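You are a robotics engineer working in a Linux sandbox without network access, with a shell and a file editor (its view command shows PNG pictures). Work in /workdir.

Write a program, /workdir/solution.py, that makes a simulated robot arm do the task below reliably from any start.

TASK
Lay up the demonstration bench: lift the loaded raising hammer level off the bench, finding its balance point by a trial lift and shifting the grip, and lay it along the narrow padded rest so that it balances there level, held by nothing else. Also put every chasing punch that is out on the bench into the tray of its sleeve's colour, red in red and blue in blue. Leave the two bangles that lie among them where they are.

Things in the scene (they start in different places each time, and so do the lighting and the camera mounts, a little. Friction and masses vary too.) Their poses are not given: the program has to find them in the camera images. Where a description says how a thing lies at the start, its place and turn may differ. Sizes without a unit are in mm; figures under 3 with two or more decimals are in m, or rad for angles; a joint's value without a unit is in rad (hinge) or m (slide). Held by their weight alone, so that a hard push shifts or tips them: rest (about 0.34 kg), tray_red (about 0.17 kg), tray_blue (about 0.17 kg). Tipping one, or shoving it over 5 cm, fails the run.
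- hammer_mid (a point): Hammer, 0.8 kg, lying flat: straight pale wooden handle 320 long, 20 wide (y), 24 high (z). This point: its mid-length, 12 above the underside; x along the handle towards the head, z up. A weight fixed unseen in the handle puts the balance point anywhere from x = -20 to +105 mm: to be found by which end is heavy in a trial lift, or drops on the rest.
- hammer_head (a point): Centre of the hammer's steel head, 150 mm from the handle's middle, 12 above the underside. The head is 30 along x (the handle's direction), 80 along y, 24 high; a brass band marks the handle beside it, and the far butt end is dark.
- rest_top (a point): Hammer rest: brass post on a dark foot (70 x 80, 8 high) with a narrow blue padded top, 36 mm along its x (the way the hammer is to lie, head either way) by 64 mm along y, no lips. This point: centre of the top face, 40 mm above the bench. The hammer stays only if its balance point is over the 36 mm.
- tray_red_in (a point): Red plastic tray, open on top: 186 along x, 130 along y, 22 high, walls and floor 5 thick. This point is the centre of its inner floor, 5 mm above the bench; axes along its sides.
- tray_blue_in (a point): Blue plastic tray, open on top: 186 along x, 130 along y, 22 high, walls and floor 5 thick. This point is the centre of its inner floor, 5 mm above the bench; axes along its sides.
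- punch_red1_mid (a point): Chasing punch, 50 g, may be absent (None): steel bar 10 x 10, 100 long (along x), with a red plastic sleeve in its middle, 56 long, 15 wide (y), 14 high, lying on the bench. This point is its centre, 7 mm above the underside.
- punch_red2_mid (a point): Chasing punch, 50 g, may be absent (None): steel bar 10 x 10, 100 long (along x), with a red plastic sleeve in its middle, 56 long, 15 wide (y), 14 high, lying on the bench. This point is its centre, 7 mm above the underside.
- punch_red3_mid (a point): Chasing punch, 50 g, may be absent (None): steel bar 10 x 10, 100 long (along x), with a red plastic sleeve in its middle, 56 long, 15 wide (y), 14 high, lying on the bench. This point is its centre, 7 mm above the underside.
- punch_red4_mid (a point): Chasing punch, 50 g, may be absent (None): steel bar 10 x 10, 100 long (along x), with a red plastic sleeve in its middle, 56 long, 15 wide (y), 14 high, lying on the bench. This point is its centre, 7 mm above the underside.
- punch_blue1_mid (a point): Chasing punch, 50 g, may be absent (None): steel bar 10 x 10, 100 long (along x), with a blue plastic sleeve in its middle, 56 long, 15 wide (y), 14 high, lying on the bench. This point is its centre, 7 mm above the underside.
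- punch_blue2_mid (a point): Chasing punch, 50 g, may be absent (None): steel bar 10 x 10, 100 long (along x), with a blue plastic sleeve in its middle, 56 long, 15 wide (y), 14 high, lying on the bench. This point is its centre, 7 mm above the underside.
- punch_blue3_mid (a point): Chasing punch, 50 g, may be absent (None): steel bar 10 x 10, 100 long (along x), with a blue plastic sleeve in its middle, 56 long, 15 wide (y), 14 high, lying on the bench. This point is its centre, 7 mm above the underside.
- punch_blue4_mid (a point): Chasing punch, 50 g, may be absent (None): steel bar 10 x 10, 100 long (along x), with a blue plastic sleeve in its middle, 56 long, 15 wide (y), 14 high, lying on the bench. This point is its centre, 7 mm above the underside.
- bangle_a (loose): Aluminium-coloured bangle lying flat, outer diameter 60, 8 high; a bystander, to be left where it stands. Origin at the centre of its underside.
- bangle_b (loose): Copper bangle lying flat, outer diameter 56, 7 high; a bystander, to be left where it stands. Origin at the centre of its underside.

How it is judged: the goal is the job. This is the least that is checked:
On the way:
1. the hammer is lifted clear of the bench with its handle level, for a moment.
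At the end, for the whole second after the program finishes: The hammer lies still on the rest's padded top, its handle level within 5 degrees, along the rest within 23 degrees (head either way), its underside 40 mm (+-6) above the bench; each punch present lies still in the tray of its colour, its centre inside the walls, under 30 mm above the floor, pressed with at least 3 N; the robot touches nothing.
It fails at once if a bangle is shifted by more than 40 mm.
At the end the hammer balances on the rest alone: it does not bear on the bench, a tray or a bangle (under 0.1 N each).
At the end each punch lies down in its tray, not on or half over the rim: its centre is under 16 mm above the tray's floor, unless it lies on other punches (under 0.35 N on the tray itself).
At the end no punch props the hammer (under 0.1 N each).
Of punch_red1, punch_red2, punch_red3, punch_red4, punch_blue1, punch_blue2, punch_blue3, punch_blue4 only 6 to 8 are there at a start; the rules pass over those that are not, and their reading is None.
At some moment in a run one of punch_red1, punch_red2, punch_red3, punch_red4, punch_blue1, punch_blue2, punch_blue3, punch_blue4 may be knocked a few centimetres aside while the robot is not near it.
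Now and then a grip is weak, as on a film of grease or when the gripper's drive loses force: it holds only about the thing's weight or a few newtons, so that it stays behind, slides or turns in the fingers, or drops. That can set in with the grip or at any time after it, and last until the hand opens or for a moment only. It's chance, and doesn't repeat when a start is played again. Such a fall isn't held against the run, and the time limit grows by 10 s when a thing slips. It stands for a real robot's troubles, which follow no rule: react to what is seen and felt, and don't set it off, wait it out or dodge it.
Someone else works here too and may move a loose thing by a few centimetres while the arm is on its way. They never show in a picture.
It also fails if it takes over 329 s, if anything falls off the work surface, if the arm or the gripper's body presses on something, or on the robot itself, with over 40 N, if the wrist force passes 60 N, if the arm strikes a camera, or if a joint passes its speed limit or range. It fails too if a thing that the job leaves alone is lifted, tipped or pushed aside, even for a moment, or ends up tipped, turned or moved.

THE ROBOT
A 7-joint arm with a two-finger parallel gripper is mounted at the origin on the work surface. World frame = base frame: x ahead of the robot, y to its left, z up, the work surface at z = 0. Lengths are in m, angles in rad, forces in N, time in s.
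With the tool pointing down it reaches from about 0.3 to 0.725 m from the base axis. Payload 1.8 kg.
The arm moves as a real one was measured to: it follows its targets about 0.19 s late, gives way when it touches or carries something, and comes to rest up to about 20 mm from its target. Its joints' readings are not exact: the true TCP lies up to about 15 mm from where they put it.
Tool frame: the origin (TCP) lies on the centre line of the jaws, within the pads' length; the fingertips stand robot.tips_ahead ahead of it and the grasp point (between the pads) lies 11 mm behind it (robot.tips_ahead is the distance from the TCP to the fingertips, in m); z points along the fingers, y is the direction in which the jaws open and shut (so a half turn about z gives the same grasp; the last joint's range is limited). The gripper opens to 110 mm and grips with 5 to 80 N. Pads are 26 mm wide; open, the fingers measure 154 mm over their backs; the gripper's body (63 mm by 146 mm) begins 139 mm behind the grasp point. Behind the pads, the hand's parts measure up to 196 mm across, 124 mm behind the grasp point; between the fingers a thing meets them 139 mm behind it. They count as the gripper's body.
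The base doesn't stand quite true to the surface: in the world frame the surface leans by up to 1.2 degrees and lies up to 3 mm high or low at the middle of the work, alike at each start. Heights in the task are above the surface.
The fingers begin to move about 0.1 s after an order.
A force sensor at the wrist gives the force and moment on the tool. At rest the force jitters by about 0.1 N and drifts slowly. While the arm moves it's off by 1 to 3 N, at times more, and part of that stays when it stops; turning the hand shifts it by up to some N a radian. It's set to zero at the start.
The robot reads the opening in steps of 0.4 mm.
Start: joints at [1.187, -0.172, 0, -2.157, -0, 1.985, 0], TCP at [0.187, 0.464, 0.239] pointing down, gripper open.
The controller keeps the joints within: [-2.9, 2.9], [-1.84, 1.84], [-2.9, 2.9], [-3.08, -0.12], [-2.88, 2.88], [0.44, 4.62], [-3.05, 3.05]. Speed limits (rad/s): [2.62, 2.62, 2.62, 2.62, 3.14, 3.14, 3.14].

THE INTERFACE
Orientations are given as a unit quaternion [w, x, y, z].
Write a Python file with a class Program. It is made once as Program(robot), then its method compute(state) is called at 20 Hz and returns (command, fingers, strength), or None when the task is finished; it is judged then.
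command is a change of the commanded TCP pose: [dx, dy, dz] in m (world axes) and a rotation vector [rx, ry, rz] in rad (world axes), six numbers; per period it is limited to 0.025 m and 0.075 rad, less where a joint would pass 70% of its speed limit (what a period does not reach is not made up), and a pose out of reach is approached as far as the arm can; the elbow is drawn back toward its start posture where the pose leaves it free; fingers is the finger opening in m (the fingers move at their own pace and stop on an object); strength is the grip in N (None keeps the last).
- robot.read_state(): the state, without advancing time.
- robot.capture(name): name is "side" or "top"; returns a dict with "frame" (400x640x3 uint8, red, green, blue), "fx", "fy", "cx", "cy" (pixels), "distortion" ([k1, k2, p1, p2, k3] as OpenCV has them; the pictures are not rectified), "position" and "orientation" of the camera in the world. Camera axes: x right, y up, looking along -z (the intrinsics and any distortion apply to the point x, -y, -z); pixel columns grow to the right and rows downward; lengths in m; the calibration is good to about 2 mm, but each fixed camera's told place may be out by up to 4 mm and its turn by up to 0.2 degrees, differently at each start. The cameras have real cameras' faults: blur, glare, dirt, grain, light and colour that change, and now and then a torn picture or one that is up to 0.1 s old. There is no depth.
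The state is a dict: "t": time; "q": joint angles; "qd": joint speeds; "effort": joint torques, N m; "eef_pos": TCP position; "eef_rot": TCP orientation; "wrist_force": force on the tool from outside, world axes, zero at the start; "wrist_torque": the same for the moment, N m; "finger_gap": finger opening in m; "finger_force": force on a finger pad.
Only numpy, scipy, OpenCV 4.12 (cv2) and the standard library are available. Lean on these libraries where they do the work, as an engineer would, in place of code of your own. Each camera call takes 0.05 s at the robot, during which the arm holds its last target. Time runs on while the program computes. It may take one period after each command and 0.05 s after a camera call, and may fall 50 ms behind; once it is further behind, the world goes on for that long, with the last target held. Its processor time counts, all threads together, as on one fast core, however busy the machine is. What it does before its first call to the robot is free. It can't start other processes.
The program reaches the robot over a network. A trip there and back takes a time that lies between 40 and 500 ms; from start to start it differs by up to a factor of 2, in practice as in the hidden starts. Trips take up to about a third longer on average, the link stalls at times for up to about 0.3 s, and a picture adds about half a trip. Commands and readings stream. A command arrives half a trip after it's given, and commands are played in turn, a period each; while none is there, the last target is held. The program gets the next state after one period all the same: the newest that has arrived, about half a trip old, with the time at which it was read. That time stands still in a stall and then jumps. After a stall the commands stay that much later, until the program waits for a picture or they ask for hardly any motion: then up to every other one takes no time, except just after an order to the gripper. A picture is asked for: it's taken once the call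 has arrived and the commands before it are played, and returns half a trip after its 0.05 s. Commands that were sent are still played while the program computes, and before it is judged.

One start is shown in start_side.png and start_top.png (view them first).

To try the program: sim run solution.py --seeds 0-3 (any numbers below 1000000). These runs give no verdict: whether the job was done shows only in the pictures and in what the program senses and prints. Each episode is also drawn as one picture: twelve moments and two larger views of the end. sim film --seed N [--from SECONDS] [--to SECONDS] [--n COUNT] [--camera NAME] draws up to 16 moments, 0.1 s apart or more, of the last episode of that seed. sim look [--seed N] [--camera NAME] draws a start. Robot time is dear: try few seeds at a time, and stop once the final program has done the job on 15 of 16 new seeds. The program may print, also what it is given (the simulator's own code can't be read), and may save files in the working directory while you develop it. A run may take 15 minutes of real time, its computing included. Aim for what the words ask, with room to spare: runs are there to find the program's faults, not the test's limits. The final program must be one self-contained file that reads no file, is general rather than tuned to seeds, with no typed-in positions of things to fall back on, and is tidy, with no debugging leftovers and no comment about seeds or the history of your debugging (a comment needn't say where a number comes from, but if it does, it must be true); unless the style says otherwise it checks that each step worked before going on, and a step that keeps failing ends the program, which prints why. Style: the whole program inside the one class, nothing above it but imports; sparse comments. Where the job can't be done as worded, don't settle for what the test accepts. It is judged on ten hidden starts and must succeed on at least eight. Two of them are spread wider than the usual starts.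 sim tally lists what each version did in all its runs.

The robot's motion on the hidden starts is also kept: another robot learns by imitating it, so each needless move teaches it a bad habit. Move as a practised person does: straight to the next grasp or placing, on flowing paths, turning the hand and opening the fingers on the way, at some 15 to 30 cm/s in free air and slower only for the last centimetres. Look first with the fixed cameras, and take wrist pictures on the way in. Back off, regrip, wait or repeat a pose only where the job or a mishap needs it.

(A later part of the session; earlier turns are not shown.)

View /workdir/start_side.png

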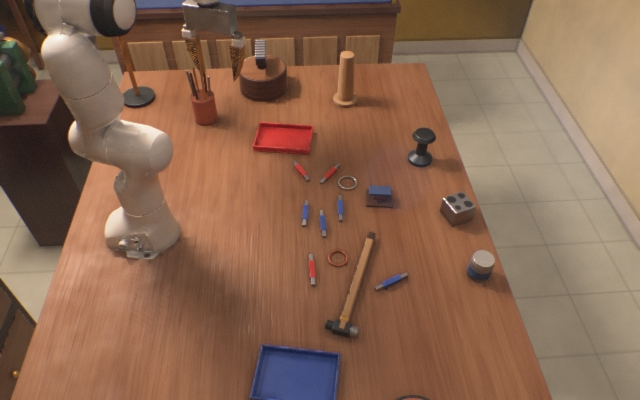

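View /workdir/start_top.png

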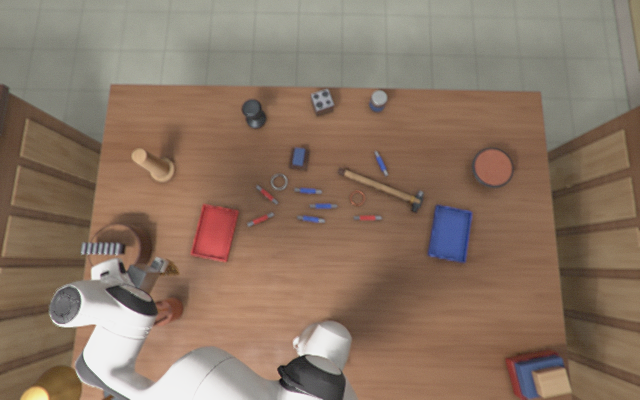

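```bash
cd /workdir; cat > solution.py <<'E'
from collections import deque
from types import SimpleNamespace

import cv2
import numpy as np
from scipy.signal.windows import tukey
from scipy.spatial import ConvexHull
from scipy.spatial.transform import Rotation


class Program:
    """Sorts the punches into their trays, then weighs the hammer in the hand and balances it on the rest.

    Places are as the side camera sees them; heights are those of the fingertips above the bench.
    The job is a generator that yields once per control period.
    """

    DT = 0.05
    COLOURS = ("red", "blue")
    HOVER = 0.06
    CARRY = 0.075

    # Calibration of the cell: bench plane (z at the origin, slopes in x and y) and joint reading offsets.
    BENCH = np.array([-0.0111, 0.0148, 0.0016])
    JOINT_OFFSETS = np.array([0.0, 0.0, 0.0, 0.0, 0.0, -0.02, 0.0])

    # The arm: link table (a, d, alpha), servo stiffness, joint friction, and the hand's moment per radian of tilt.
    LINKS = ((0, 0.333, 0), (0, 0, -90), (0, 0.316, 90), (0.0825, 0, 90), (-0.0825, 0.384, -90), (0, 0, 90), (0.088, 0.107, 90))
    TOOL = 0.2333
    JOINT_STIFFNESS = np.diag([40.0, 30, 50, 25, 35, 25, 10])
    FLANGE_STIFFNESS = np.diag([400.0, 400, 400, 15, 15, 15])
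    FRICTION = np.array([0.7, 0.9, 0.7, 0.85, 0.65, 0.5, 0.35])
    HAND_MOMENT = 3.0

    # The hand's outline in the tool frame, in mm, measured sideways from each pad.
    BODY = ((-23, 23), (-72, 72), (-217, -149))
    CARRIAGE = ((-14, 14), (11, 42), (-134, -110))
    FINGER = ((0, 8), (1, 8), (29, -53), (40, -110), (0, -110))

    # The part of the bench that is mapped.
    AREA = ((0.12, -0.63), (0.87, 0.63))
    CELL = 0.003

    def __init__(self, robot):
        cv2.setNumThreads(1)
        self.shapes = self.make_shapes()
        self.lean = Rotation.from_rotvec([self.BENCH[2], -self.BENCH[1], 0])
        self.bias = np.r_[self.JOINT_OFFSETS, np.zeros(9)]
        self.doubt = np.diag(np.r_[[0.006] * 7, 0.005, 0.0015, 0.0015, 0.005, 0.0015, 0.0015, 0.002, 0.001, 0.001] ** 2)
        self.camera_shift = {"side": np.zeros(3), "top": np.zeros(3)}
        self.fixtures, self.punches, self.total = {}, [], dict.fromkeys(self.COLOURS, 0)
        self.balance = 0.042
        self.robot = robot
        self.job = self.run()
        self.state = None
        self.recent = deque(maxlen=10)

    def compute(self, state):
        if self.state is None:
            self.start_servo(state)
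        self.state = state
        self.recent.append(state)
        try:
            next(self.job)
        except StopIteration:
            return None
        except RuntimeError as reason:
            print(f"Stopped: {reason}")
            return None
        return self.servo(), self.opening, self.strength

    def note(self, text):
        print(f"{self.state['t']:6.1f} s  {text}")

    # ---------------------------------------------------------------- the job

    def run(self):
        self.first_look()
        for _ in range(6):
            yield from self.sort_punches()
            if not self.on_rest():
                yield from self.lay_hammer()
            if self.on_rest() and not self.missing() and all(p.home for p in self.punches):
                self.note("done: the punches are in their trays and the hammer balances on the rest")
                return
            if self.on_rest() and all(p.home for p in self.punches):
                yield from self.stand_back()
        raise RuntimeError(f"hammer on the rest: {self.on_rest()}, punches lost from sight: {self.missing()}")

    def sort_punches(self):
        for _ in range(24):
            waiting = [p for p in self.punches if not p.home]
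            if not waiting:
                return
            punch = min(waiting, key=lambda p: np.linalg.norm(p.xy - self.aim[:2]) + 0.5 * p.tries
                        + 60 * max(0, 0.006 - self.plan_grip(p).room))
            if punch.tries >= 5:
                raise RuntimeError(f"a {punch.colour} punch could not be picked up")
            punch.tries += 1
            grip = yield from self.take(punch, 25)
            if grip is None or not (yield from self.put_in_tray(punch, grip)):
                yield from self.rise()
                self.look("side", "top")
        raise RuntimeError("the punches keep going astray")

    def take(self, thing, strength):
        """Comes in above a thing, checks it and the hand by sight, goes down and grips. None if that fails."""
        for _ in range(3):
            grip = self.plan_grip(thing)
            self.opening = grip.opening
            yield from self.glide(grip.xy, self.HOVER + thing.lift, grip.yaw, grip.pitch, over=self.CARRY + thing.lift)
            yield from self.pause(0.15)
            views = self.look(*(("side", "top") if thing.kind == "hammer" or thing.tries > 1 else ("side",)))
            if thing.kind == "punch":
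                if thing.home or not any(p is thing for p in self.punches):
                    return None
                if not thing.lift:
                    self.refine(thing, views, 0.004, 0.06)
            planned, grip = grip, self.plan_grip(thing)
            if np.linalg.norm(grip.xy - planned.xy) < 0.04 and abs(grip.yaw - planned.yaw) < 0.6:
                break
        self.opening = grip.opening
        feel = bool(thing.lift) or self.height_doubt() > 0.0015
        blocked = yield from self.glide(grip.xy, grip.height + 0.004 * feel, grip.yaw, grip.pitch, clear=0.03 + thing.lift)
        if feel and not blocked and grip.height < 0.005:
            blocked = yield from self.press(0.0, 0.012)
        if blocked:
            height = self.tips()[2]
            if height > 0.008 and not thing.lift:
                self.note(f"the fingers met something {1000 * height:.0f} mm above the bench")
                return None
            if not thing.lift:
                self.learn_height(0.0, 0.0007)
            self.aim[2] = self.tips()[2] + 0.003
        yield from self.settle()
        return grip if (yield from self.close(thing, grip, strength)) else None

    def close(self, thing, grip, strength):
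        self.opening, self.strength, self.pinned = 0.0, strength, True
        for _ in range(40):
            yield
            gaps = [s["finger_gap"] for s in self.recent][-2:]
            if gaps[-1] < grip.opening - 0.003 and np.ptp(gaps) < 0.0005:
                break
        self.pinned = False
        width = {"punch": 0.015, "hammer": 0.02}[thing.kind]
        if not -0.006 < self.state["finger_gap"] - width < 0.006:
            self.note(f"no hold on the {thing.kind}: the fingers closed to {1000 * self.state['finger_gap']:.0f} mm")
            yield from self.release(grip.opening)
            return False
        tips = self.tips()
        grip.along, grip.height = self.local(thing, tips[:2])[0], tips[2] - grip.floor
        return True

    def release(self, opening):
        held = self.state["finger_gap"]
        self.opening, self.load, self.pinned = opening, 0.0, True
        for _ in range(30):
            yield
            if self.state["finger_gap"] > min(held + 0.003, opening - 0.001):
                break
        self.pinned = False

    def rise(self):
        yield from self.glide(self.aim[:2], max(self.aim[2], self.CARRY), self.yaw, 0.0)
        yield from self.pause(0.15)

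    def stand_back(self):
        """Takes the arm out of both cameras' sight, to where it started, and looks at everything."""
        yield from self.glide(self.start[:2], self.start[2], self.start_yaw, 0.0, over=self.start[2], clear=0.15)
        yield from self.pause(0.2)
        self.look("side", "top", thorough=True)

    # ---------------------------------------------------------------- punches

    def put_in_tray(self, punch, grip):
        def dropped():
            return self.state["finger_gap"] < 0.008

        self.punches = [p for p in self.punches if p is not punch]
        tray, floor = self.fixtures[punch.colour], 0.005 + grip.height
        for attempt in range(2):
            slot = self.free_slot(tray)
            yaw = self.nearest_yaw(slot.yaw, slot.xy)
            xy = slot.xy + self.turned([grip.along * grip.sense, 0], yaw)
            touched = yield from self.glide(xy, floor + 0.005, yaw, 0.0, over=self.CARRY, clear=0.035, abort=dropped)
            if not touched and not dropped():
                touched = yield from self.press(floor, 0.015)
            if dropped():
                self.note(f"the {punch.colour} punch slipped out")
                yield from self.release(0.026)
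                return False
            excess = self.tips()[2] - floor
            if excess < 0.01 or attempt:
                break
            self.note(f"the {punch.colour} punch met something {1000 * excess:.0f} mm above the tray's floor")
            yield from self.rise()
            self.look("side", "top")
        seated = touched and abs(excess) < 0.01
        if seated:
            self.learn_height(floor, 0.003)
            slot.colour, slot.home, slot.lift = punch.colour, True, 0.005
            self.punches.append(slot)
            self.note(f"{punch.colour} punch laid in its tray")
        self.aim[2] = self.tips()[2] + 0.001
        yield from self.release(0.026)
        return seated

    def free_slot(self, tray):
        """A place across the tray: the first free one of four, or else the one with most room."""
        others = [self.spine(p) for p in self.punches]
        outward = np.sign(self.turned([1, 0], tray.yaw) @ tray.xy)
        slots = [self.thing("punch", np.r_[tray.xy + self.turned([outward * x / 1000, 0], tray.yaw), tray.yaw + np.pi / 2])
                 for x in (-54, -18, 18, 54, -63, 63, -45, -36, -27, -9, 0, 9, 27, 36, 45)]
        return max(slots, key=lambda s: min([0.028] + [self.distance(self.spine(s), other) for other in others]))

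    def spine(self, punch):
        return punch.xy + self.turned(np.outer(np.linspace(-0.045, 0.045, 13), [1, 0]), punch.yaw)

    @staticmethod
    def distance(a, b):
        return np.linalg.norm(a[:, None] - b, axis=2).min()

    def missing(self):
        return [c for c in self.COLOURS if sum(p.colour == c for p in self.punches) < self.total[c]]

    def plan_grip(self, thing):
        """Where along a thing, how wide and how deep to go so that the fingers have most room."""
        if thing.kind == "punch":
            width, centre, tip, shifts = 0.015, 0.0, 0.003, (0, -7, 7, -14, 14)
        else:
            width, centre, tip, shifts = 0.02, self.balance, 0.004, (0, -5, 5, -15, 15, -30, 30)
        shift, slack, height = np.reshape(np.meshgrid(np.divide(shifts, 1000), (0.013, 0.01, 0.007, 0.005), (tip, 0.0095)), (3, -1, 1))
        room = slack[:, 0].copy()
        floor = thing.lift - centre * np.sin(thing.pitch)
        for other in [*self.fixtures.values(), *self.punches]:
            if other is not thing and np.linalg.norm(other.xy - thing.xy) < 0.3:
                points = np.vstack([part.points for part in self.shapes[other.kind]])
                u, v = self.local(thing, other.xy + self.turned(points[:, :2], other.yaw)).T
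                depth = points[:, 2] + other.lift - floor - height
                gaps = np.maximum(np.abs(u - centre - shift) - 0.013, np.abs(v) - (width / 2 + slack + 0.003 + 0.46 * depth))
                room = np.minimum(room, np.where(depth > -0.001, gaps, 1).min(1) - 0.004 * (other.kind == "bangle"))
        best = np.argmax(room - 0.15 * np.abs(shift[:, 0]) - 1.4 * height[:, 0])
        along = centre + shift[best, 0]
        xy = thing.xy + self.turned([along, 0], thing.yaw)
        yaw = self.nearest_yaw(thing.yaw, xy)
        sense = np.sign(np.cos(yaw - thing.yaw))
        return SimpleNamespace(xy=xy, yaw=yaw, sense=sense, pitch=sense * thing.pitch, along=along, floor=floor,
                               height=floor + height[best, 0], opening=width + 2 * slack[best, 0], room=room[best])

    def nearest_yaw(self, yaw, xy):
        """The half turn of a yaw that is nearest the hand's and within the last joint's range."""
        azimuth = np.arctan2(xy[1], xy[0])
        options = azimuth + self.wrap(yaw - azimuth) + np.pi * np.array([-1, 0, 1])
        return min(options[np.abs(options - azimuth) < 2.5], key=lambda option: abs(option - self.yaw))

    # ---------------------------------------------------------------- hammer

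    def on_rest(self):
        hammer, rest = self.fixtures["hammer"], self.fixtures["rest"]
        return bool(hammer.lift > 0.03 and abs(hammer.pitch) < 0.06 and abs(self.wrap(hammer.yaw - rest.yaw)) < 0.3)

    def lay_hammer(self):
        hammer = self.fixtures["hammer"]
        grip = yield from self.take(hammer, 80)
        if grip is not None and (yield from self.find_balance(hammer, grip)):
            yield from self.put_on_rest(hammer, grip)
        xy = self.aim[:2] * (1 - 0.12 / np.linalg.norm(self.aim[:2]))
        yield from self.glide(xy, 0.14, self.yaw, 0.0, over=0.14, clear=max(0.075, self.aim[2] + 0.03))
        yield from self.pause(0.2)
        self.look("side", "top", thorough=True)

    def find_balance(self, hammer, grip):
        """Lifts the hammer a little and shifts the grip until it hangs level from its balance point."""
        for trial in range(5):
            down = self.aim[2]
            self.load = 7.8
            yield from self.glide(self.aim[:2], down + 0.025, self.yaw, 0.0, speed=0.08)
            yield from self.pause(0.3)
            droop = self.hammer_droop(hammer, grip)
            yield from self.pause(0.25)
            weight, offset = self.weigh()
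            offset *= grip.sense
            held = self.state["finger_gap"] > 0.014
            level = held and weight > 5 and abs(droop) < 0.06
            self.note(f"trial lift: {weight:.1f} N, {1000 * offset:+.0f} mm from the grip, drooping {np.degrees(droop):+.0f} degrees")
            if not held:
                yield from self.release(grip.opening)
                return False
            if abs(droop) >= 0.06:
                low_end = 0.163 * np.sign(droop) - grip.along
                carried = np.clip(weight / 7.8, 0.3, 0.95)
                offset = carried * offset + (1 - carried) * low_end
            if level or abs(droop) >= 0.06:
                self.balance = float(np.clip(grip.along + offset, -0.03, 0.112))
            shifted = self.plan_grip(hammer)
            if level and (abs(offset) < 0.009 or abs(shifted.along - grip.along) < 0.006 or hammer.lift or trial > 2):
                grip.offset, grip.weight = offset, weight
                return True
            self.load = 0.0
            yield from self.glide(self.aim[:2], down, self.yaw, grip.pitch, speed=0.06, limit=20)
            yield from self.release(shifted.opening)
            if not level:
                return False
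            blocked = yield from self.glide(shifted.xy, shifted.height, self.yaw, 0.0, over=0.017, clear=0.011)
            if blocked:
                return False
            yield from self.settle()
            vars(grip).update(vars(shifted))
            if not (yield from self.close(hammer, grip, 80)):
                return False
        return False

    def wrench(self, count):
        """Mean upward force and moment on the tool, less the moment of the hand's own weight."""
        states = list(self.recent)[-count:]
        return np.mean([np.r_[s["wrist_force"][2], s["wrist_torque"] - self.HAND_MOMENT
                              * np.cross(self.hand_pose(s)[1][:, 2], [0, 0, -1])] for s in states], 0)

    def weigh(self, count=5):
        """The weight in the hand, and how far from the fingers its centre lies along the hand's x."""
        force, *moment = self.wrench(count) - self.tare
        axes = self.hand_pose(self.state)[1]
        lever = np.array([moment[1], -moment[0]]) / max(-force, 1) - self.TOOL * axes[:2, 2]
        return -force, lever @ axes[:2, 0]

    def hammer_droop(self, hammer, grip):
        """By sight, how far the held hammer is pitched head down."""
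        views = [self.snap(name) for name in ("side", "top")]
        tcp, axes = self.hand_pose(views[0].state)
        axes = axes * [grip.sense, -grip.sense, -1]
        origin = tcp - axes @ [grip.along, 0, self.robot.tips_ahead + grip.height]
        fits = []
        for droop in (0, -0.08, 0.08, -0.16, 0.16, -0.24, 0.24):
            turn = Rotation.from_rotvec(droop * axes[:, 1]).as_matrix()
            motions = np.array([np.r_[axes[:, 0], 0, 0, 0], np.r_[axes[:, 1], 0, 0, 0], np.r_[0, 0, 0, axes[:, 2]]])
            _, fit = self.fit_edges(views, self.shapes["hammer"], tcp + turn @ (origin - tcp), turn @ axes, motions, (0.004, 0.004, 0.02))
            fits.append((fit + 0.05 * (droop == 0), droop))
        return max(fits)[1]

    def put_on_rest(self, hammer, grip):
        def slipped():
            weight, offset = self.weigh(4)
            return self.state["finger_gap"] < 0.014 or weight < grip.weight - 4.5 or abs(offset * grip.sense - grip.offset) > 0.04

        def above_rest():
            yaw = self.nearest_yaw(rest.yaw, rest.xy)
            return rest.xy - self.turned([grip.offset * grip.sense, 0], yaw), yaw

        rest, top = self.fixtures["rest"], 0.04 + grip.height
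        xy, yaw = above_rest()
        stopped = yield from self.glide(xy, top + 0.025, yaw, 0.0, over=top + 0.03, clear=top + 0.012, speed=0.2, abort=slipped)
        if not stopped and not slipped():
            yield from self.pause(0.2)
            self.look("side", holding=True)
            xy, yaw = above_rest()
            touched = yield from self.glide(xy, top + 0.004, yaw, 0.0, clear=top + 0.008, speed=0.08, abort=slipped)
            if not touched and self.state["finger_gap"] > 0.014:
                yield from self.press(top, 0.01)
            self.note(f"hammer let down {1000 * (self.tips()[2] - top):+.0f} mm from the rest's height")
        else:
            self.note("the hammer slipped")
            if self.state["finger_gap"] > 0.014:
                yield from self.glide(self.aim[:2], grip.height, self.yaw, 0.0, speed=0.05, limit=12)
        self.aim[2], self.load = self.tips()[2], 0.0
        hammer.yaw = self.yaw + np.pi * (grip.sense < 0)
        hammer.xy = self.tips()[:2] - self.turned([grip.along, 0], hammer.yaw)
        self.pinned = True
        yield from self.pause(0.15)
        yield from self.release(0.05)

    # ---------------------------------------------------------------- motion

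    def pause(self, seconds):
        for _ in range(round(seconds / self.DT)):
            yield

    def settle(self):
        """Waits until the hand is where it is aimed, and notes what the force sensor reads there."""
        for _ in range(24):
            miss = self.tips() - self.aim
            if abs(self.turned(miss[:2], -self.yaw)[1]) < 0.003 and np.linalg.norm(miss[:2]) < 0.005 and abs(miss[2]) < 0.002:
                break
            yield

    def ramp(self, seconds, length):
        """Progress from 0 to 1 per period: smooth start, the given time at full speed, smooth stop."""
        if length < 1e-4:
            return np.ones(1)
        blend = min(0.5, 0.15 + 1.5 * np.sqrt(length))
        count = int(np.ceil(max(seconds + blend, 2 * blend) / self.DT))
        speeds = tukey(count + 2, 2 * blend / (count * self.DT))[1:-1]
        return np.cumsum(speeds) / speeds.sum()

    def glide(self, xy, height, yaw, pitch, over=0.0, clear=0.03, speed=0.28, limit=5.0, abort=None):
        """One flowing move: up towards `over`, across while above `clear`, and down. True if it met something."""
        start, turn, nod = self.aim.copy(), yaw - self.yaw, pitch - self.pitch
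        way = max(np.linalg.norm(xy - start[:2]), 0.2 * abs(turn))
        top = max(start[2], height, over)
        across = self.ramp(way / speed, way)
        if way < 0.002:
            across = np.linspace(0.25, 1, 4)
        up, down = (size * self.ramp(size / min(speed, 0.18), size) for size in (top - start[2], top - height))
        if start[2] > over > 0:
            down = (top - height) * (across if len(across) > len(down) else down / down[-1])
        leave = np.searchsorted(start[2] + up, min(clear, top - 0.001)) if start[2] < clear else 0
        arrive = leave + np.searchsorted(across * way, way - 0.003)
        sink = max(arrive - np.searchsorted(down, top - max(clear, height)), len(up) // 2)
        yaw, pitch, base = self.yaw, self.pitch, None
        for step in range(max(len(up), leave + len(across), sink + len(down))):
            part, rise, fall = (np.interp(step - delay, np.arange(len(path)), path, left=0)
                                for delay, path in ((leave, across), (0, up), (sink, down)))
            self.aim = np.r_[start[:2] + part * (xy - start[:2]), start[2] + rise - fall]
            self.yaw, self.pitch = yaw + part * turn, pitch + part * nod
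            if fall > 0 and base is None:
                base = self.base_force = np.median([s["wrist_force"][2] for s in self.recent])
            yield
            if base is not None and self.aim[2] < clear + 0.02 and self.state["wrist_force"][2] - base > limit:
                self.aim[2] = self.tips()[2] - 0.002
                return True
            if abort and abort():
                return False
        return False

    def press(self, expected, depth):
        """Creeps down until the hand or what it holds bears on something with 4 N. True if it does."""
        while self.aim[2] > expected - depth:
            self.aim[2] -= self.DT * (0.03 if self.aim[2] > expected - 0.001 else 0.008)
            self.pinned = self.aim[2] < expected + 0.002
            yield
            if min(s["wrist_force"][2] for s in list(self.recent)[-2:]) - self.base_force > 4:
                self.pinned = False
                return True
        self.pinned = False
        return False

    def start_servo(self, state):
        self.joints = np.array(state["q"])
        self.sent = (np.array(state["eef_pos"]), Rotation.from_quat(state["eef_rot"], scalar_first=True))
        self.correction = self.bias_rows(self.joints) @ self.bias
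        self.state = state
        self.start = self.tips()
        self.aim = self.start.copy()
        axes = self.hand_pose(state)[1]
        self.yaw = self.start_yaw = np.arctan2(axes[1, 0], axes[0, 0])
        self.pitch = self.load = self.lift = self.base_force = 0.0
        self.drag, self.trim = np.zeros(7), np.zeros(6)
        self.wanted = deque(maxlen=30)
        self.lag, self.pinned = 8, False
        self.opening, self.strength = state["finger_gap"], 25
        self.tare = np.zeros(4)

    def servo(self):
        """The next command: the aim, plus what friction and load will cost, plus a slow trim on the rest."""
        self.correction += np.clip(self.bias_rows(self.joints) @ self.bias - self.correction, -0.002, 0.002)
        turn = self.lean * Rotation.from_euler("ZYX", [self.yaw, self.pitch, np.pi])
        tips = self.aim + [0, 0, self.bench(self.aim)]
        position = tips - turn.apply([0, 0, self.robot.tips_ahead]) - self.correction[:3]
        turn = Rotation.from_rotvec(-self.correction[3:]) * turn

        flange = self.links(self.joints)[-1]
        tcp = flange[:3, 3] + self.TOOL * flange[:3, 2]
        at_tcp, at_flange = self.jacobian(self.joints, tcp), self.jacobian(self.joints, flange[:3, 3])
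        inverse = np.linalg.pinv(at_tcp, 0.01)
        step = inverse @ self.difference((position, turn), (tcp, Rotation.from_matrix(flange[:3, :3])))
        step -= (np.eye(7) - inverse @ at_tcp)[:, 2] * 0.03 * self.joints[2]
        self.joints = self.joints + step
        self.drag = np.clip(self.drag + np.clip(step / 0.0015, -0.6, 0.6), -1, 1)
        self.lift += np.clip(self.load - self.lift, -1.5, 1.5)
        stiffness = self.JOINT_STIFFNESS + at_flange.T @ self.FLANGE_STIFFNESS @ at_flange
        lead = at_tcp @ np.linalg.solve(stiffness, self.FRICTION * self.drag + self.lift * at_tcp[2])

        self.wanted.append((position, turn))
        actual = (self.state["eef_pos"], Rotation.from_quat(self.state["eef_rot"], scalar_first=True))
        misses = np.array([self.difference(self.wanted[max(0, len(self.wanted) - 1 - age)], actual)
                           for age in (self.lag - 3, self.lag, self.lag + 3)])
        miss = np.clip(0, misses.min(0), misses.max(0))
        if not self.pinned and self.state["wrist_force"][2] - self.tare[0] + self.lift < 5:
            self.trim = np.clip(self.trim + 0.06 * miss, -np.repeat([0.02, 0.06], 3), np.repeat([0.02, 0.06], 3))

        extra = lead + self.trim
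        command = self.difference((position + extra[:3], Rotation.from_rotvec(extra[3:]) * turn), self.sent)
        command /= max(1, np.linalg.norm(command[:3]) / 0.024, np.linalg.norm(command[3:]) / 0.073)
        self.sent = (self.sent[0] + command[:3], Rotation.from_rotvec(command[3:]) * self.sent[1])
        return command

    @staticmethod
    def difference(a, b):
        return np.r_[a[0] - b[0], (a[1] * b[1].inv()).as_rotvec()]

    # ---------------------------------------------------------------- where the hand really is

    def links(self, joints):
        frames = [np.eye(4)]
        for (a, d, alpha), angle in zip(self.LINKS, joints):
            c, s, ca, sa = np.cos(angle), np.sin(angle), np.cos(np.radians(alpha)), np.sin(np.radians(alpha))
            frames.append(frames[-1] @ [[c, -s, 0, a], [s * ca, c * ca, -sa, -sa * d], [s * sa, c * sa, ca, ca * d], [0, 0, 0, 1]])
        return np.array(frames[1:])

    def jacobian(self, joints, point):
        links = self.links(joints)
        return np.hstack([np.cross(links[:, :3, 2], point - links[:, :3, 3]), links[:, :3, 2]]).T

    def bias_rows(self, joints, along=0.0):
        """How the joint offsets and the camera's misplacement move and turn a point on the tool's axis."""
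        flange = self.links(joints)[-1]
        point = flange[:3, 3] + (self.TOOL + along) * flange[:3, 2]
        field = np.kron(np.eye(6, 3), [1, (point[0] - 0.5) / 0.25, point[1] / 0.35])
        return np.hstack([self.jacobian(joints, point), field])

    def hand_pose(self, state):
        error = self.bias_rows(state["q"]) @ self.bias
        turn = Rotation.from_rotvec(error[3:]) * Rotation.from_quat(state["eef_rot"], scalar_first=True)
        return state["eef_pos"] + error[:3], turn.as_matrix()

    def tips(self):
        tcp, axes = self.hand_pose(self.state)
        point = tcp + self.robot.tips_ahead * axes[:, 2]
        return point - [0, 0, self.bench(point)]

    def learn(self, rows, surprise, noise):
        """Kalman update of the hand's calibration; outliers are ignored."""
        spread = rows @ self.doubt @ rows.T + noise ** 2 * np.eye(len(rows))
        if surprise @ np.linalg.solve(spread, surprise) < 16:
            gain = self.doubt @ rows.T @ np.linalg.inv(spread)
            self.bias = self.bias + gain @ surprise
            self.doubt = self.doubt - gain @ rows @ self.doubt

    def learn_height(self, height, noise):
        self.learn(self.bias_rows(self.state["q"])[2:3], np.array([height - self.tips()[2]]), noise)

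    def height_doubt(self):
        row = self.bias_rows(self.state["q"])[2]
        return np.sqrt(row @ self.doubt @ row)

    def learn_hand(self, view):
        tcp, axes = self.hand_pose(view.state)
        rows = self.bias_rows(view.state["q"], -0.08)
        ray = tcp - 0.08 * axes[:, 2] - view.eye
        rows = rows[:2] - np.outer(ray[:2] / ray[2], rows[2])
        spans = np.clip(3 * np.sqrt(np.diag(rows @ self.doubt @ rows.T)), 0.008, 0.024)
        shift, fit = self.fit_edges([view], self.hand_shape(view.state["finger_gap"]), tcp, axes, np.eye(6)[:2], spans, masked=False)
        speed = np.linalg.norm(self.jacobian(view.state["q"], tcp)[:3] @ view.state["qd"])
        if fit > 1.4:
            self.learn(rows, shift, 0.0015 + 0.08 * speed)

    # ---------------------------------------------------------------- keeping track of the scene

    def snap(self, name):
        shot = self.robot.capture(name)
        return self.make_view(name, shot, self.robot.read_state())

    def first_look(self):
        """Finds everything, and lines the top camera up with the side camera."""
        side, top = self.snap("side"), self.snap("top")
        trip = (top.state["t"] - side.state["t"] - 0.05) / 1.5
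        self.lag = int(np.clip(round((0.24 + trip) / self.DT), 6, 18))
        seen = [[self.refine(p, [view], 0.005, 0.1) for p in self.find_punches(view)[:6] if p.score > 0.25] for view in (side, top)]
        shifts = [a.xy - b.xy for a in seen[0] for b in seen[1] if a.colour == b.colour and np.linalg.norm(a.xy - b.xy) < 0.025]
        if shifts:
            self.camera_shift["top"] = np.r_[np.median(shifts, 0), 0]
            top.eye, top.maps = top.eye + self.camera_shift["top"], None
        views = [side, top]
        for _ in range(4):
            self.update_fixtures(views, thorough=True)
            if len(self.fixtures) == 6:
                self.update_punches(views)
                if len(self.punches) >= 6:
                    break
            views = [self.snap("side"), self.snap("top")]
        lacking = {"hammer", "rest", *self.COLOURS} - set(self.fixtures)
        if lacking:
            raise RuntimeError(f"cannot find: {sorted(lacking)}")
        self.note(f"punches on the bench: {self.total}")

    def look(self, *names, thorough=False, holding=False):
        views = [self.snap(name) for name in names]
        self.learn_hand(views[0])
        if not holding:
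            self.update_fixtures(views, thorough)
            self.update_punches(views)
        return views

    def visible(self, view, thing):
        """The share of a thing's outline that is in the picture and not behind the arm."""
        origin, axes = self.frame(thing)
        pixels = self.project(view, origin + np.vstack([part.points[::4] for part in self.shapes[thing.kind]]) @ axes.T)
        return 1 - cv2.remap(view.arm, np.float32(pixels[None]), None, cv2.INTER_NEAREST, borderValue=1).mean()

    def update_fixtures(self, views, thorough):
        searches = {"rest": (self.find_rest, 0.3, 0.008, 0.2)}
        for colour in self.COLOURS:
            searches[colour] = (lambda view, c=colour: self.find_tray(view, c), 0.45, 0.012, 0.08)
            searches[colour + " bangle"] = (lambda view, c=colour: self.find_bangle(view, c), 0.13, 0, 0)
        for name, (find, least, span, swing) in searches.items():
            known = self.fixtures.get(name)
            found = [t for view in views for t in find(view)[:2] if t.score > least and self.visible(view, t) > 0.7]
            if not found or known and min(np.linalg.norm(t.xy - known.xy) for t in found) < 0.013:
                continue
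            best = max(found, key=lambda t: t.score)
            if span:
                self.refine(best, views, span, swing)
            if known is None:
                self.fixtures[name] = best
            elif np.linalg.norm(best.xy - known.xy) < 0.1 and (not span or best.fit > 1.5):
                if np.linalg.norm(best.xy - known.xy) > 0.005:
                    self.note(f"the {name} {best.kind} has moved by {1000 * np.linalg.norm(best.xy - known.xy):.0f} mm")
                    vars(known).update(vars(best))
        self.update_hammer(views, thorough)

    def update_hammer(self, views, thorough):
        known = self.fixtures.get("hammer")
        if known and (len(views) == 1 and (known.lift or self.visible(views[0], known) < 0.9)):
            return
        heights = (0.0, 0.02, 0.04) if thorough and known else (known.lift if known else 0.0,)
        options = []
        for lift in heights:
            found = []
            if known:
                found += self.scan(lambda p: self.hammer_score(views, p, lift), [known.xy], np.arange(-56, 57, 8),
                                   np.arange(-55, 56, 5), np.degrees(known.yaw) + np.arange(-24, 25, 3))
            if thorough and (not lift or not known):
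                found += [item for view in views for item in self.find_hammer(view, views)[:1]]
            for pose, score in found:
                for pitch in (-0.14, 0.14) if lift == 0.02 else (0.0,):
                    option = self.thing("hammer", pose, score=score)
                    option.lift, option.pitch = lift, pitch
                    self.refine(option, views, 0.01, 0.04)
                    options.append(self.refine_tilted(option, views) if pitch else option)
        best = max(options, key=lambda t: t.fit - 0.08 * bool(t.pitch), default=None)
        if best and best.fit > 1.3 and best.score > 0.15:
            if known is None:
                self.fixtures["hammer"] = best
            elif len(views) > 1 or np.linalg.norm(best.xy - known.xy) > 0.01:
                vars(known).update(vars(best))

    def update_punches(self, views):
        """Punches that are seen replace those remembered; those that cannot be seen now are kept."""
        seen = []
        for punch in sorted((p for view in views for p in self.find_punches(view)), key=lambda p: -p.score):
            if punch.score > 0.18 and not self.overlaps(punch, seen) and not self.is_clutter(punch):
                seen.append(punch)
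        kept, fresh = [], []
        for punch in seen:
            same = [p for p in self.punches if p.colour == punch.colour and abs(self.wrap(p.yaw - punch.yaw)) < 0.2
                    and (np.abs(self.local(p, punch.xy)) < (0.012, 0.006)).all()]
            kept += same[:1]
            if not same and self.refine(punch, views, 0.005, 0.1).fit * punch.score ** 0.3 > 1.2:
                fresh.append(punch)
        lost = [p for p in self.punches if not any(p is k for k in kept)]
        for punch in fresh:
            if any(self.inside(punch, self.fixtures[c], 0.02).any() for c in self.COLOURS):
                punch.lift = 0.005
            near = [p for p in lost if p.colour == punch.colour and not p.home and np.linalg.norm(p.xy - punch.xy) < 0.09
                    and (self.overlaps(p, [punch]) or not self.evident(p, views))]
            if near:
                old = min(near, key=lambda p: np.linalg.norm(p.xy - punch.xy))
                lost = [p for p in lost if p is not old]
                self.note(f"a {old.colour} punch has moved by {1000 * np.linalg.norm(old.xy - punch.xy):.0f} mm")
                vars(old).update(vars(punch), tries=old.tries)
                punch = old
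            kept.append(punch)
        kept += [p for p in lost if self.evident(p, views) is not False]
        self.punches = []
        for colour in self.COLOURS:
            self.punches += sorted((p for p in kept if p.colour == colour), key=lambda p: (not p.home, -p.score))[:4]
            self.total[colour] = max(self.total[colour], sum(p.colour == colour and (p.home or p.score > 0.3) for p in self.punches))
        for colour in self.missing():
            self.search_tray(colour, views)

    def evident(self, punch, views):
        """Whether a punch still shows where it is remembered; None if it is out of sight."""
        scores = []
        for view in views:
            if self.visible(view, punch) > 0.97:
                own = self.inside(punch, self.fixtures[punch.colour], 0.01).any()
                score = (lambda p: self.steel_score(view, p)) if own else (lambda p: self.punch_score(view, punch.colour, p))
                shifts = np.arange(-9, 10, 3) if own else (-3, 0, 3)
                centre = self.as_seen(view, np.r_[punch.xy, 0][None], punch.lift)
                scores.append(self.scan(score, centre, shifts, shifts, np.degrees(punch.yaw) + np.array([-6, 0, 6]))[0][1])
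        return bool(max(scores) > 0.09) if scores else None

    def search_tray(self, colour, views):
        """Looks for a stray punch in or on its own tray, where only its steel ends show."""
        tray, found = self.fixtures[colour], []
        for view in views:
            chart = self.maps(view)["grey"]
            ends = self.peaks(view, cv2.morphologyEx(chart, cv2.MORPH_TOPHAT, np.ones((9, 9))), 0.005, 80, 0.02)
            ends = [xy for xy in ends if (np.abs(self.local(tray, xy)) < (0.1, 0.075)).all()]

            def score(poses):
                sleeve = np.min([self.probe(self.maps(view)[colour], poses, [x], (-2, 2)) for x in (-18, 0, 18)], 0)
                return np.minimum(self.steel_score(view, poses), sleeve)

            for pose, value in self.scan(score, ends, (-42, -36, 36, 42), (-2, 2), np.arange(0, 180, 4)):
                punch = self.thing("punch", pose, colour, value)
                if value > 0.15 and self.visible(view, punch) > 0.9:
                    found.append(punch)
        for punch in sorted(found, key=lambda p: -p.score):
            ends = self.spine(punch)[[0, -1]]
            if colour in self.missing() and all(self.distance(ends, self.spine(p)[[0, -1]]) > 0.014 for p in self.punches):
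                punch.lift = 0.005
                self.refine(punch, views, 0.005, 0.08)
                punch.home = bool(self.inside(punch, tray, -0.001).all())
                self.note(f"a stray {colour} punch lies {'in' if punch.home else 'on the rim of'} its tray")
                self.punches.append(punch)

    def inside(self, punch, tray, margin):
        return (np.abs(self.local(tray, self.spine(punch))) < np.array([0.088, 0.06]) + margin).all(1)

    def overlaps(self, punch, others):
        return any(self.distance(self.spine(punch)[3:-3], self.spine(other)[3:-3]) < 0.011 for other in others)

    def is_clutter(self, punch):
        """Whether a supposed punch is part of the hammer, the rest, a bangle or its tray's wall."""
        hammer, spine = self.fixtures["hammer"], self.spine(punch)
        u, v = self.local(hammer, spine).T
        on_hammer = (np.abs(u) < 0.17) & (np.abs(v) < 0.018 + hammer.lift / 2) | (np.abs(u - 0.15) < 0.025 + hammer.lift) & (np.abs(v) < 0.055)
        near = [np.linalg.norm(t.xy - punch.xy) < 0.036 for t in self.fixtures.values() if t.kind in ("rest", "bangle")]
        in_own_tray = self.inside(punch, self.fixtures[punch.colour], 0.016)[6]
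        return on_hammer.mean() > 0.6 or in_own_tray or any(near) and punch.score < 0.4 or np.linalg.norm(punch.xy) > 0.78

E
python3 - <<'E'
s=open('src/vision.py').read()
s=s.replace("score=float(score), tries=0)","score=float(score), fit=0.0, tries=0, home=False)")
s=s.replace("""        lean = Rotation.from_rotvec([self.BENCH[2], -self.BENCH[1], 0])
        turn = lean *""","        turn = self.lean *")
s=s.replace('''            view.maps = {"red": 2 * (r - g), "blue": b - r, "pale": 1.5 * g - 0.5 * r, "light": (r + g + b) / 3,
                         "grey": tones.min(2) - tones.max(2), "hidden": hidden.astype(np.float32)}''','''            grey = tones.min(2) - tones.max(2)
            grey[hidden] = np.median(grey[::5, ::5])
            view.maps = {"red": 2 * (r - g), "blue": b - r, "pale": 1.5 * g - 0.5 * r, "light": (r + g + b) / 3,
                         "grey": grey, "hidden": hidden.astype(np.float32)}
            view.maps["steel"] = np.clip(b - r, 0, 0.6) + np.clip(-view.maps["light"], 0, 0.6)''')
s=s.replace("r, g, b = cv2.split(tones - ground)","r, g, b = cv2.split((tones - ground) * ~hidden[..., None])")
a=s.index("    def find_hammer"); b=s.index("    def find_bangle")
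s=s[:a]+'''    def hammer_score(self, views, poses, lift):
        """High where a pale handle runs from a dark butt to a steel head; hidden parts count for nothing."""
        total = 0
        for view in views:
            maps, at = self.maps(view), self.as_seen(view, poses, lift)
            for xs in np.linspace(-125, 120, 9).reshape(3, 3):
                flanks = np.maximum(*[self.probe(maps["pale"], at, xs, [y]) for y in (-24, 24)])
                total += np.minimum(self.probe(maps["pale"], at, xs, (-4, 4)) - flanks, 0.3) / 3
            total += 0.2 * np.minimum(*[self.probe(maps["steel"], at, (143, 157), (y * 18, y * 30)) for y in (-1, 1)])
            total += 0.1 * self.probe(maps["steel"], at, (-154, -146), [0])
        return total / len(views)

    def find_hammer(self, view, views):
        heads = self.peaks(view, self.maps(view)["steel"], 0.012, 16)
        found = self.scan(lambda p: self.hammer_score([view], p, 0.0), heads, [-150], np.arange(-30, 31, 6), np.arange(0, 360, 3))
        found = [self.scan(lambda p: self.hammer_score(views, p, 0.0), [pose], np.arange(-24, 25, 4), (-4, 0, 4),
                           np.degrees(pose[2]) + np.array([-2, 0, 2]))[0] for pose, _ in found if np.linalg.norm(pose[:2]) < 0.8]
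        return sorted(found, key=lambda item: -item[1])

'''+s[b:]
s=s.replace('''    def peaks(self''','''    @staticmethod
    def as_seen(view, poses, lift):
        """Where things raised by `lift` appear on a view's maps."""
        return np.c_[poses[:, :2] + (poses[:, :2] - view.eye[:2]) * lift / view.eye[2], poses[:, 2]]

    def peaks(self''')
s=s.replace('''            pose[:2] += (view.eye[:2] - pose[:2]) * 0.028 / view.eye[2]
''','''            pose = self.as_seen(view, pose[None], -0.028)[0]
''').replace('''            found.append(self.thing("rest", pose, score=s * np.clip(-3 * foot, 0.1, 1)))
        return found''','''            found.append(self.thing("rest", pose, score=s * np.clip(-3 * foot, 0.1, 1)))
        return sorted(found, key=lambda t: -t.score)''')
s=s.replace('''    # ---------------------------------------------------------------- finding things''','''    def refine_tilted(self, thing, views):
        origin, axes = self.frame(thing)
        motions = np.vstack([np.eye(6)[[0, 1, 5, 2]], np.r_[0, 0, 0, axes[:, 1]]])
        step, thing.fit = self.fit_edges(views, self.shapes[thing.kind], origin, axes, motions, (0.005, 0.008, 0.025, 0.008, 0.07))
        thing.xy, thing.yaw = thing.xy + step[:2], thing.yaw + step[2]
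        thing.lift, thing.pitch = thing.lift + step[3], thing.pitch + step[4]
        return thing

    # ---------------------------------------------------------------- finding things''')
a=s.index("    def find_punches")
s=s[:a]+'''    def find_punches(self, view):
        maps, found = self.maps(view), []
        for colour in self.COLOURS:
            chart = cv2.morphologyEx(maps[colour], cv2.MORPH_TOPHAT, np.ones((13, 13)))
            centres = self.peaks(view, chart, 0.007, 30, 0.03)
            if colour in self.fixtures:
                centres = [xy for xy in centres if (np.abs(self.local(self.fixtures[colour], xy)) > (0.098, 0.07)).any()]
            poses = self.scan(lambda p: self.punch_score(view, colour, p), centres[:16], np.arange(-18, 19, 6),
                              (-2, 2), np.arange(0, 180, 9))
            found += [self.thing("punch", pose, colour, score) for pose, score in poses if score > 0.15]
        kept = []
        for punch in sorted(found, key=lambda p: -p.score):
            if not self.overlaps(punch, kept) and self.visible(view, punch) > 0.9:
                kept.append(punch)
        return kept
'''
t=open('solution.py').read()
t=t.replace('''        self.opening, self.strength, self.pinned = 0.0, strength, True
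        for _ in range(40):
            yield
            gaps''','''        self.opening, self.strength, self.pinned = 0.0, strength, True
        for _ in range(40):
            yield
            if self.state["finger_gap"] > grip.opening - 0.002:
                self.tare = self.wrench(4)
            gaps''')
t=t.replace(", and notes what the force sensor reads there","")
open('solution.py','w').write(t+s)
E
cat > t5.py <<'E'
import pickle,glob,cv2,numpy as np,time,sys
from solution import Program
class Rob:
    tips_ahead=.008
    def __init__(s,d): s.d=d;s.k={'top':0,'side':0}
    def capture(s,n): s.k[n]+=1;return s.d[n][(s.k[n]-1)%4]
    def read_state(s): return s.d['st']
def draw(P,v,o=(0,0),sz=(640,400),k=2):
    im=cv2.resize(v.rgb[o[1]:o[1]+sz[1],o[0]:o[0]+sz[0],::-1],None,fx=k,fy=k,interpolation=cv2.INTER_CUBIC)
    for t in [*P.fixtures.values(),*P.punches]:
        org,ax=P.frame(t)
        for part in P.shapes[t.kind]:
            uv=P.project(v,org+part.points@ax.T)
            cv2.polylines(im,[cv2.convexHull((((uv-o+.5)*k-.5)*16).astype(np.int32))],True,(0,255,255) if t.colour=='red' else (0,255,0),1,cv2.LINE_AA,4)
    return im
if __name__=='__main__':
  ims=[]
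  for i,f in enumerate(sorted(glob.glob('cap/*.pkl'))):
    d=pickle.load(open(f,'rb'));P=Program(Rob(d));P.start_servo(d['st']);t0=time.time();P.first_look();t1=time.time()
    h=P.fixtures['hammer'];print('   ',len(P.fixtures),len(P.punches),'H %.2f %.2f'%(h.score,h.fit),'room',[round(P.plan_grip(p).room*1000) for p in P.punches+[h]])
    t2=time.time();v=P.look('side');t3=time.time();P.look('side','top');print('    t %.2f %.2f %.2f'%(t1-t0,t3-t2,time.time()-t3),len(P.punches))
    ims.append(draw(P,v[0],(230,100),(270,300),1.6))
  cv2.imwrite('d0.png',np.vstack([np.hstack(ims[i:i+4]) for i in range(0,16,4)]))
E
python3 t5.py
```

View /workdir/d0.png

```text
   0.0 s  punches on the bench: {'red': 3, 'blue': 3}
    6 6 H 0.48 2.01 room [13, 13, 13, 13, 13, 13, 13]
    t 0.53 0.14 0.34 6
   0.0 s  punches on the bench: {'red': 4, 'blue': 4}
    6 8 H 0.47 2.00 room [13, 13, 13, 13, 13, 11, 9, 13, 13]
    t 0.60 0.14 0.26 8
   0.0 s  punches on the bench: {'red': 4, 'blue': 3}
    6 7 H 0.48 2.09 room [13, 13, 13, 13, 13, 13, 12, 13]
    t 0.55 0.13 0.24 7
   0.0 s  punches on the bench: {'red': 3, 'blue': 4}
    6 7 H 0.48 1.80 room [13, 13, 13, 13, 13, 13, 13, 13]
   0.0 s  a blue punch has moved by 23 mm
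   0.0 s  a red punch has moved by 1 mm
   0.0 s  a red punch has moved by 2 mm
   0.0 s  a red punch has moved by 5 mm
   0.0 s  a blue punch has moved by 22 mm
    t 0.55 0.14 0.26 7
   0.0 s  punches on the bench: {'red': 4, 'blue': 4}
    6 8 H 0.43 1.89 room [13, 13, 13, 13, 12, 13, 13, 13, 13]
    t 0.57 0.13 0.25 8
   0.0 s  punches on the bench: {'red': 2, 'blue': 4}
    6 6 H 0.48 1.84 room [13, 13, 13, 13, 13, 13, 13]
    t 0.53 0.13 0.28 6
   0.0 s  punches on the bench: {'red': 4, 'blue': 4}
    6 8 H 0.47 1.68 room [13, 13, 13, 13, 13, 13, 13, 12, 13]
    t 0.56 0.13 0.24 8
   0.0 s  punches on the bench: {'red': 3, 'blue': 4}
    6 7 H 0.47 1.98 room [13, 13, 13, 13, 13, 13, 13, 13]
    t 0.51 0.12 0.23 7
   0.0 s  punches on the bench: {'red': 2, 'blue': 4}
    6 6 H 0.43 1.91 room [13, 13, 13, 13, 13, 13, 13]
    t 0.48 0.12 0.23 6
   0.0 s  punches on the bench: {'red': 3, 'blue': 3}
    6 6 H 0.48 1.61 room [13, 13, 13, 13, 13, 13, 13]
    t 0.49 0.12 0.23 6
   0.0 s  punches on the bench: {'red': 4, 'blue': 4}
    6 8 H 0.51 1.81 room [13, 13, 13, 13, 13, 13, 13, 13, 13]
    t 0.53 0.12 0.24 8
   0.0 s  punches on the bench: {'red': 4, 'blue': 4}
    6 8 H 0.45 2.09 room [13, 13, 13, 13, 13, 13, 13, 13, 13]
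    t 0.51 0.12 0.24 8
   0.0 s  punches on the bench: {'red': 4, 'blue': 4}
    6 8 H 0.46 1.87 room [13, 13, 13, 5, 13, 13, 11, 13, 13]
    t 0.52 0.13 0.24 8
   0.0 s  punches on the bench: {'red': 2, 'blue': 4}
    6 6 H 0.43 1.71 room [13, 13, 13, 13, 13, 13, 13]
    t 0.50 0.12 0.24 6
   0.0 s  punches on the bench: {'red': 4, 'blue': 4}
    6 8 H 0.45 1.89 room [13, 13, 13, 13, 13, 12, 13, 10, 13]
    t 0.52 0.13 0.24 8
   0.0 s  punches on the bench: {'red': 4, 'blue': 4}
    6 8 H 0.45 1.86 room [13, 13, 13, 13, 13, 13, 12, 13, 13]
    t 0.52 0.13 0.24 8
```

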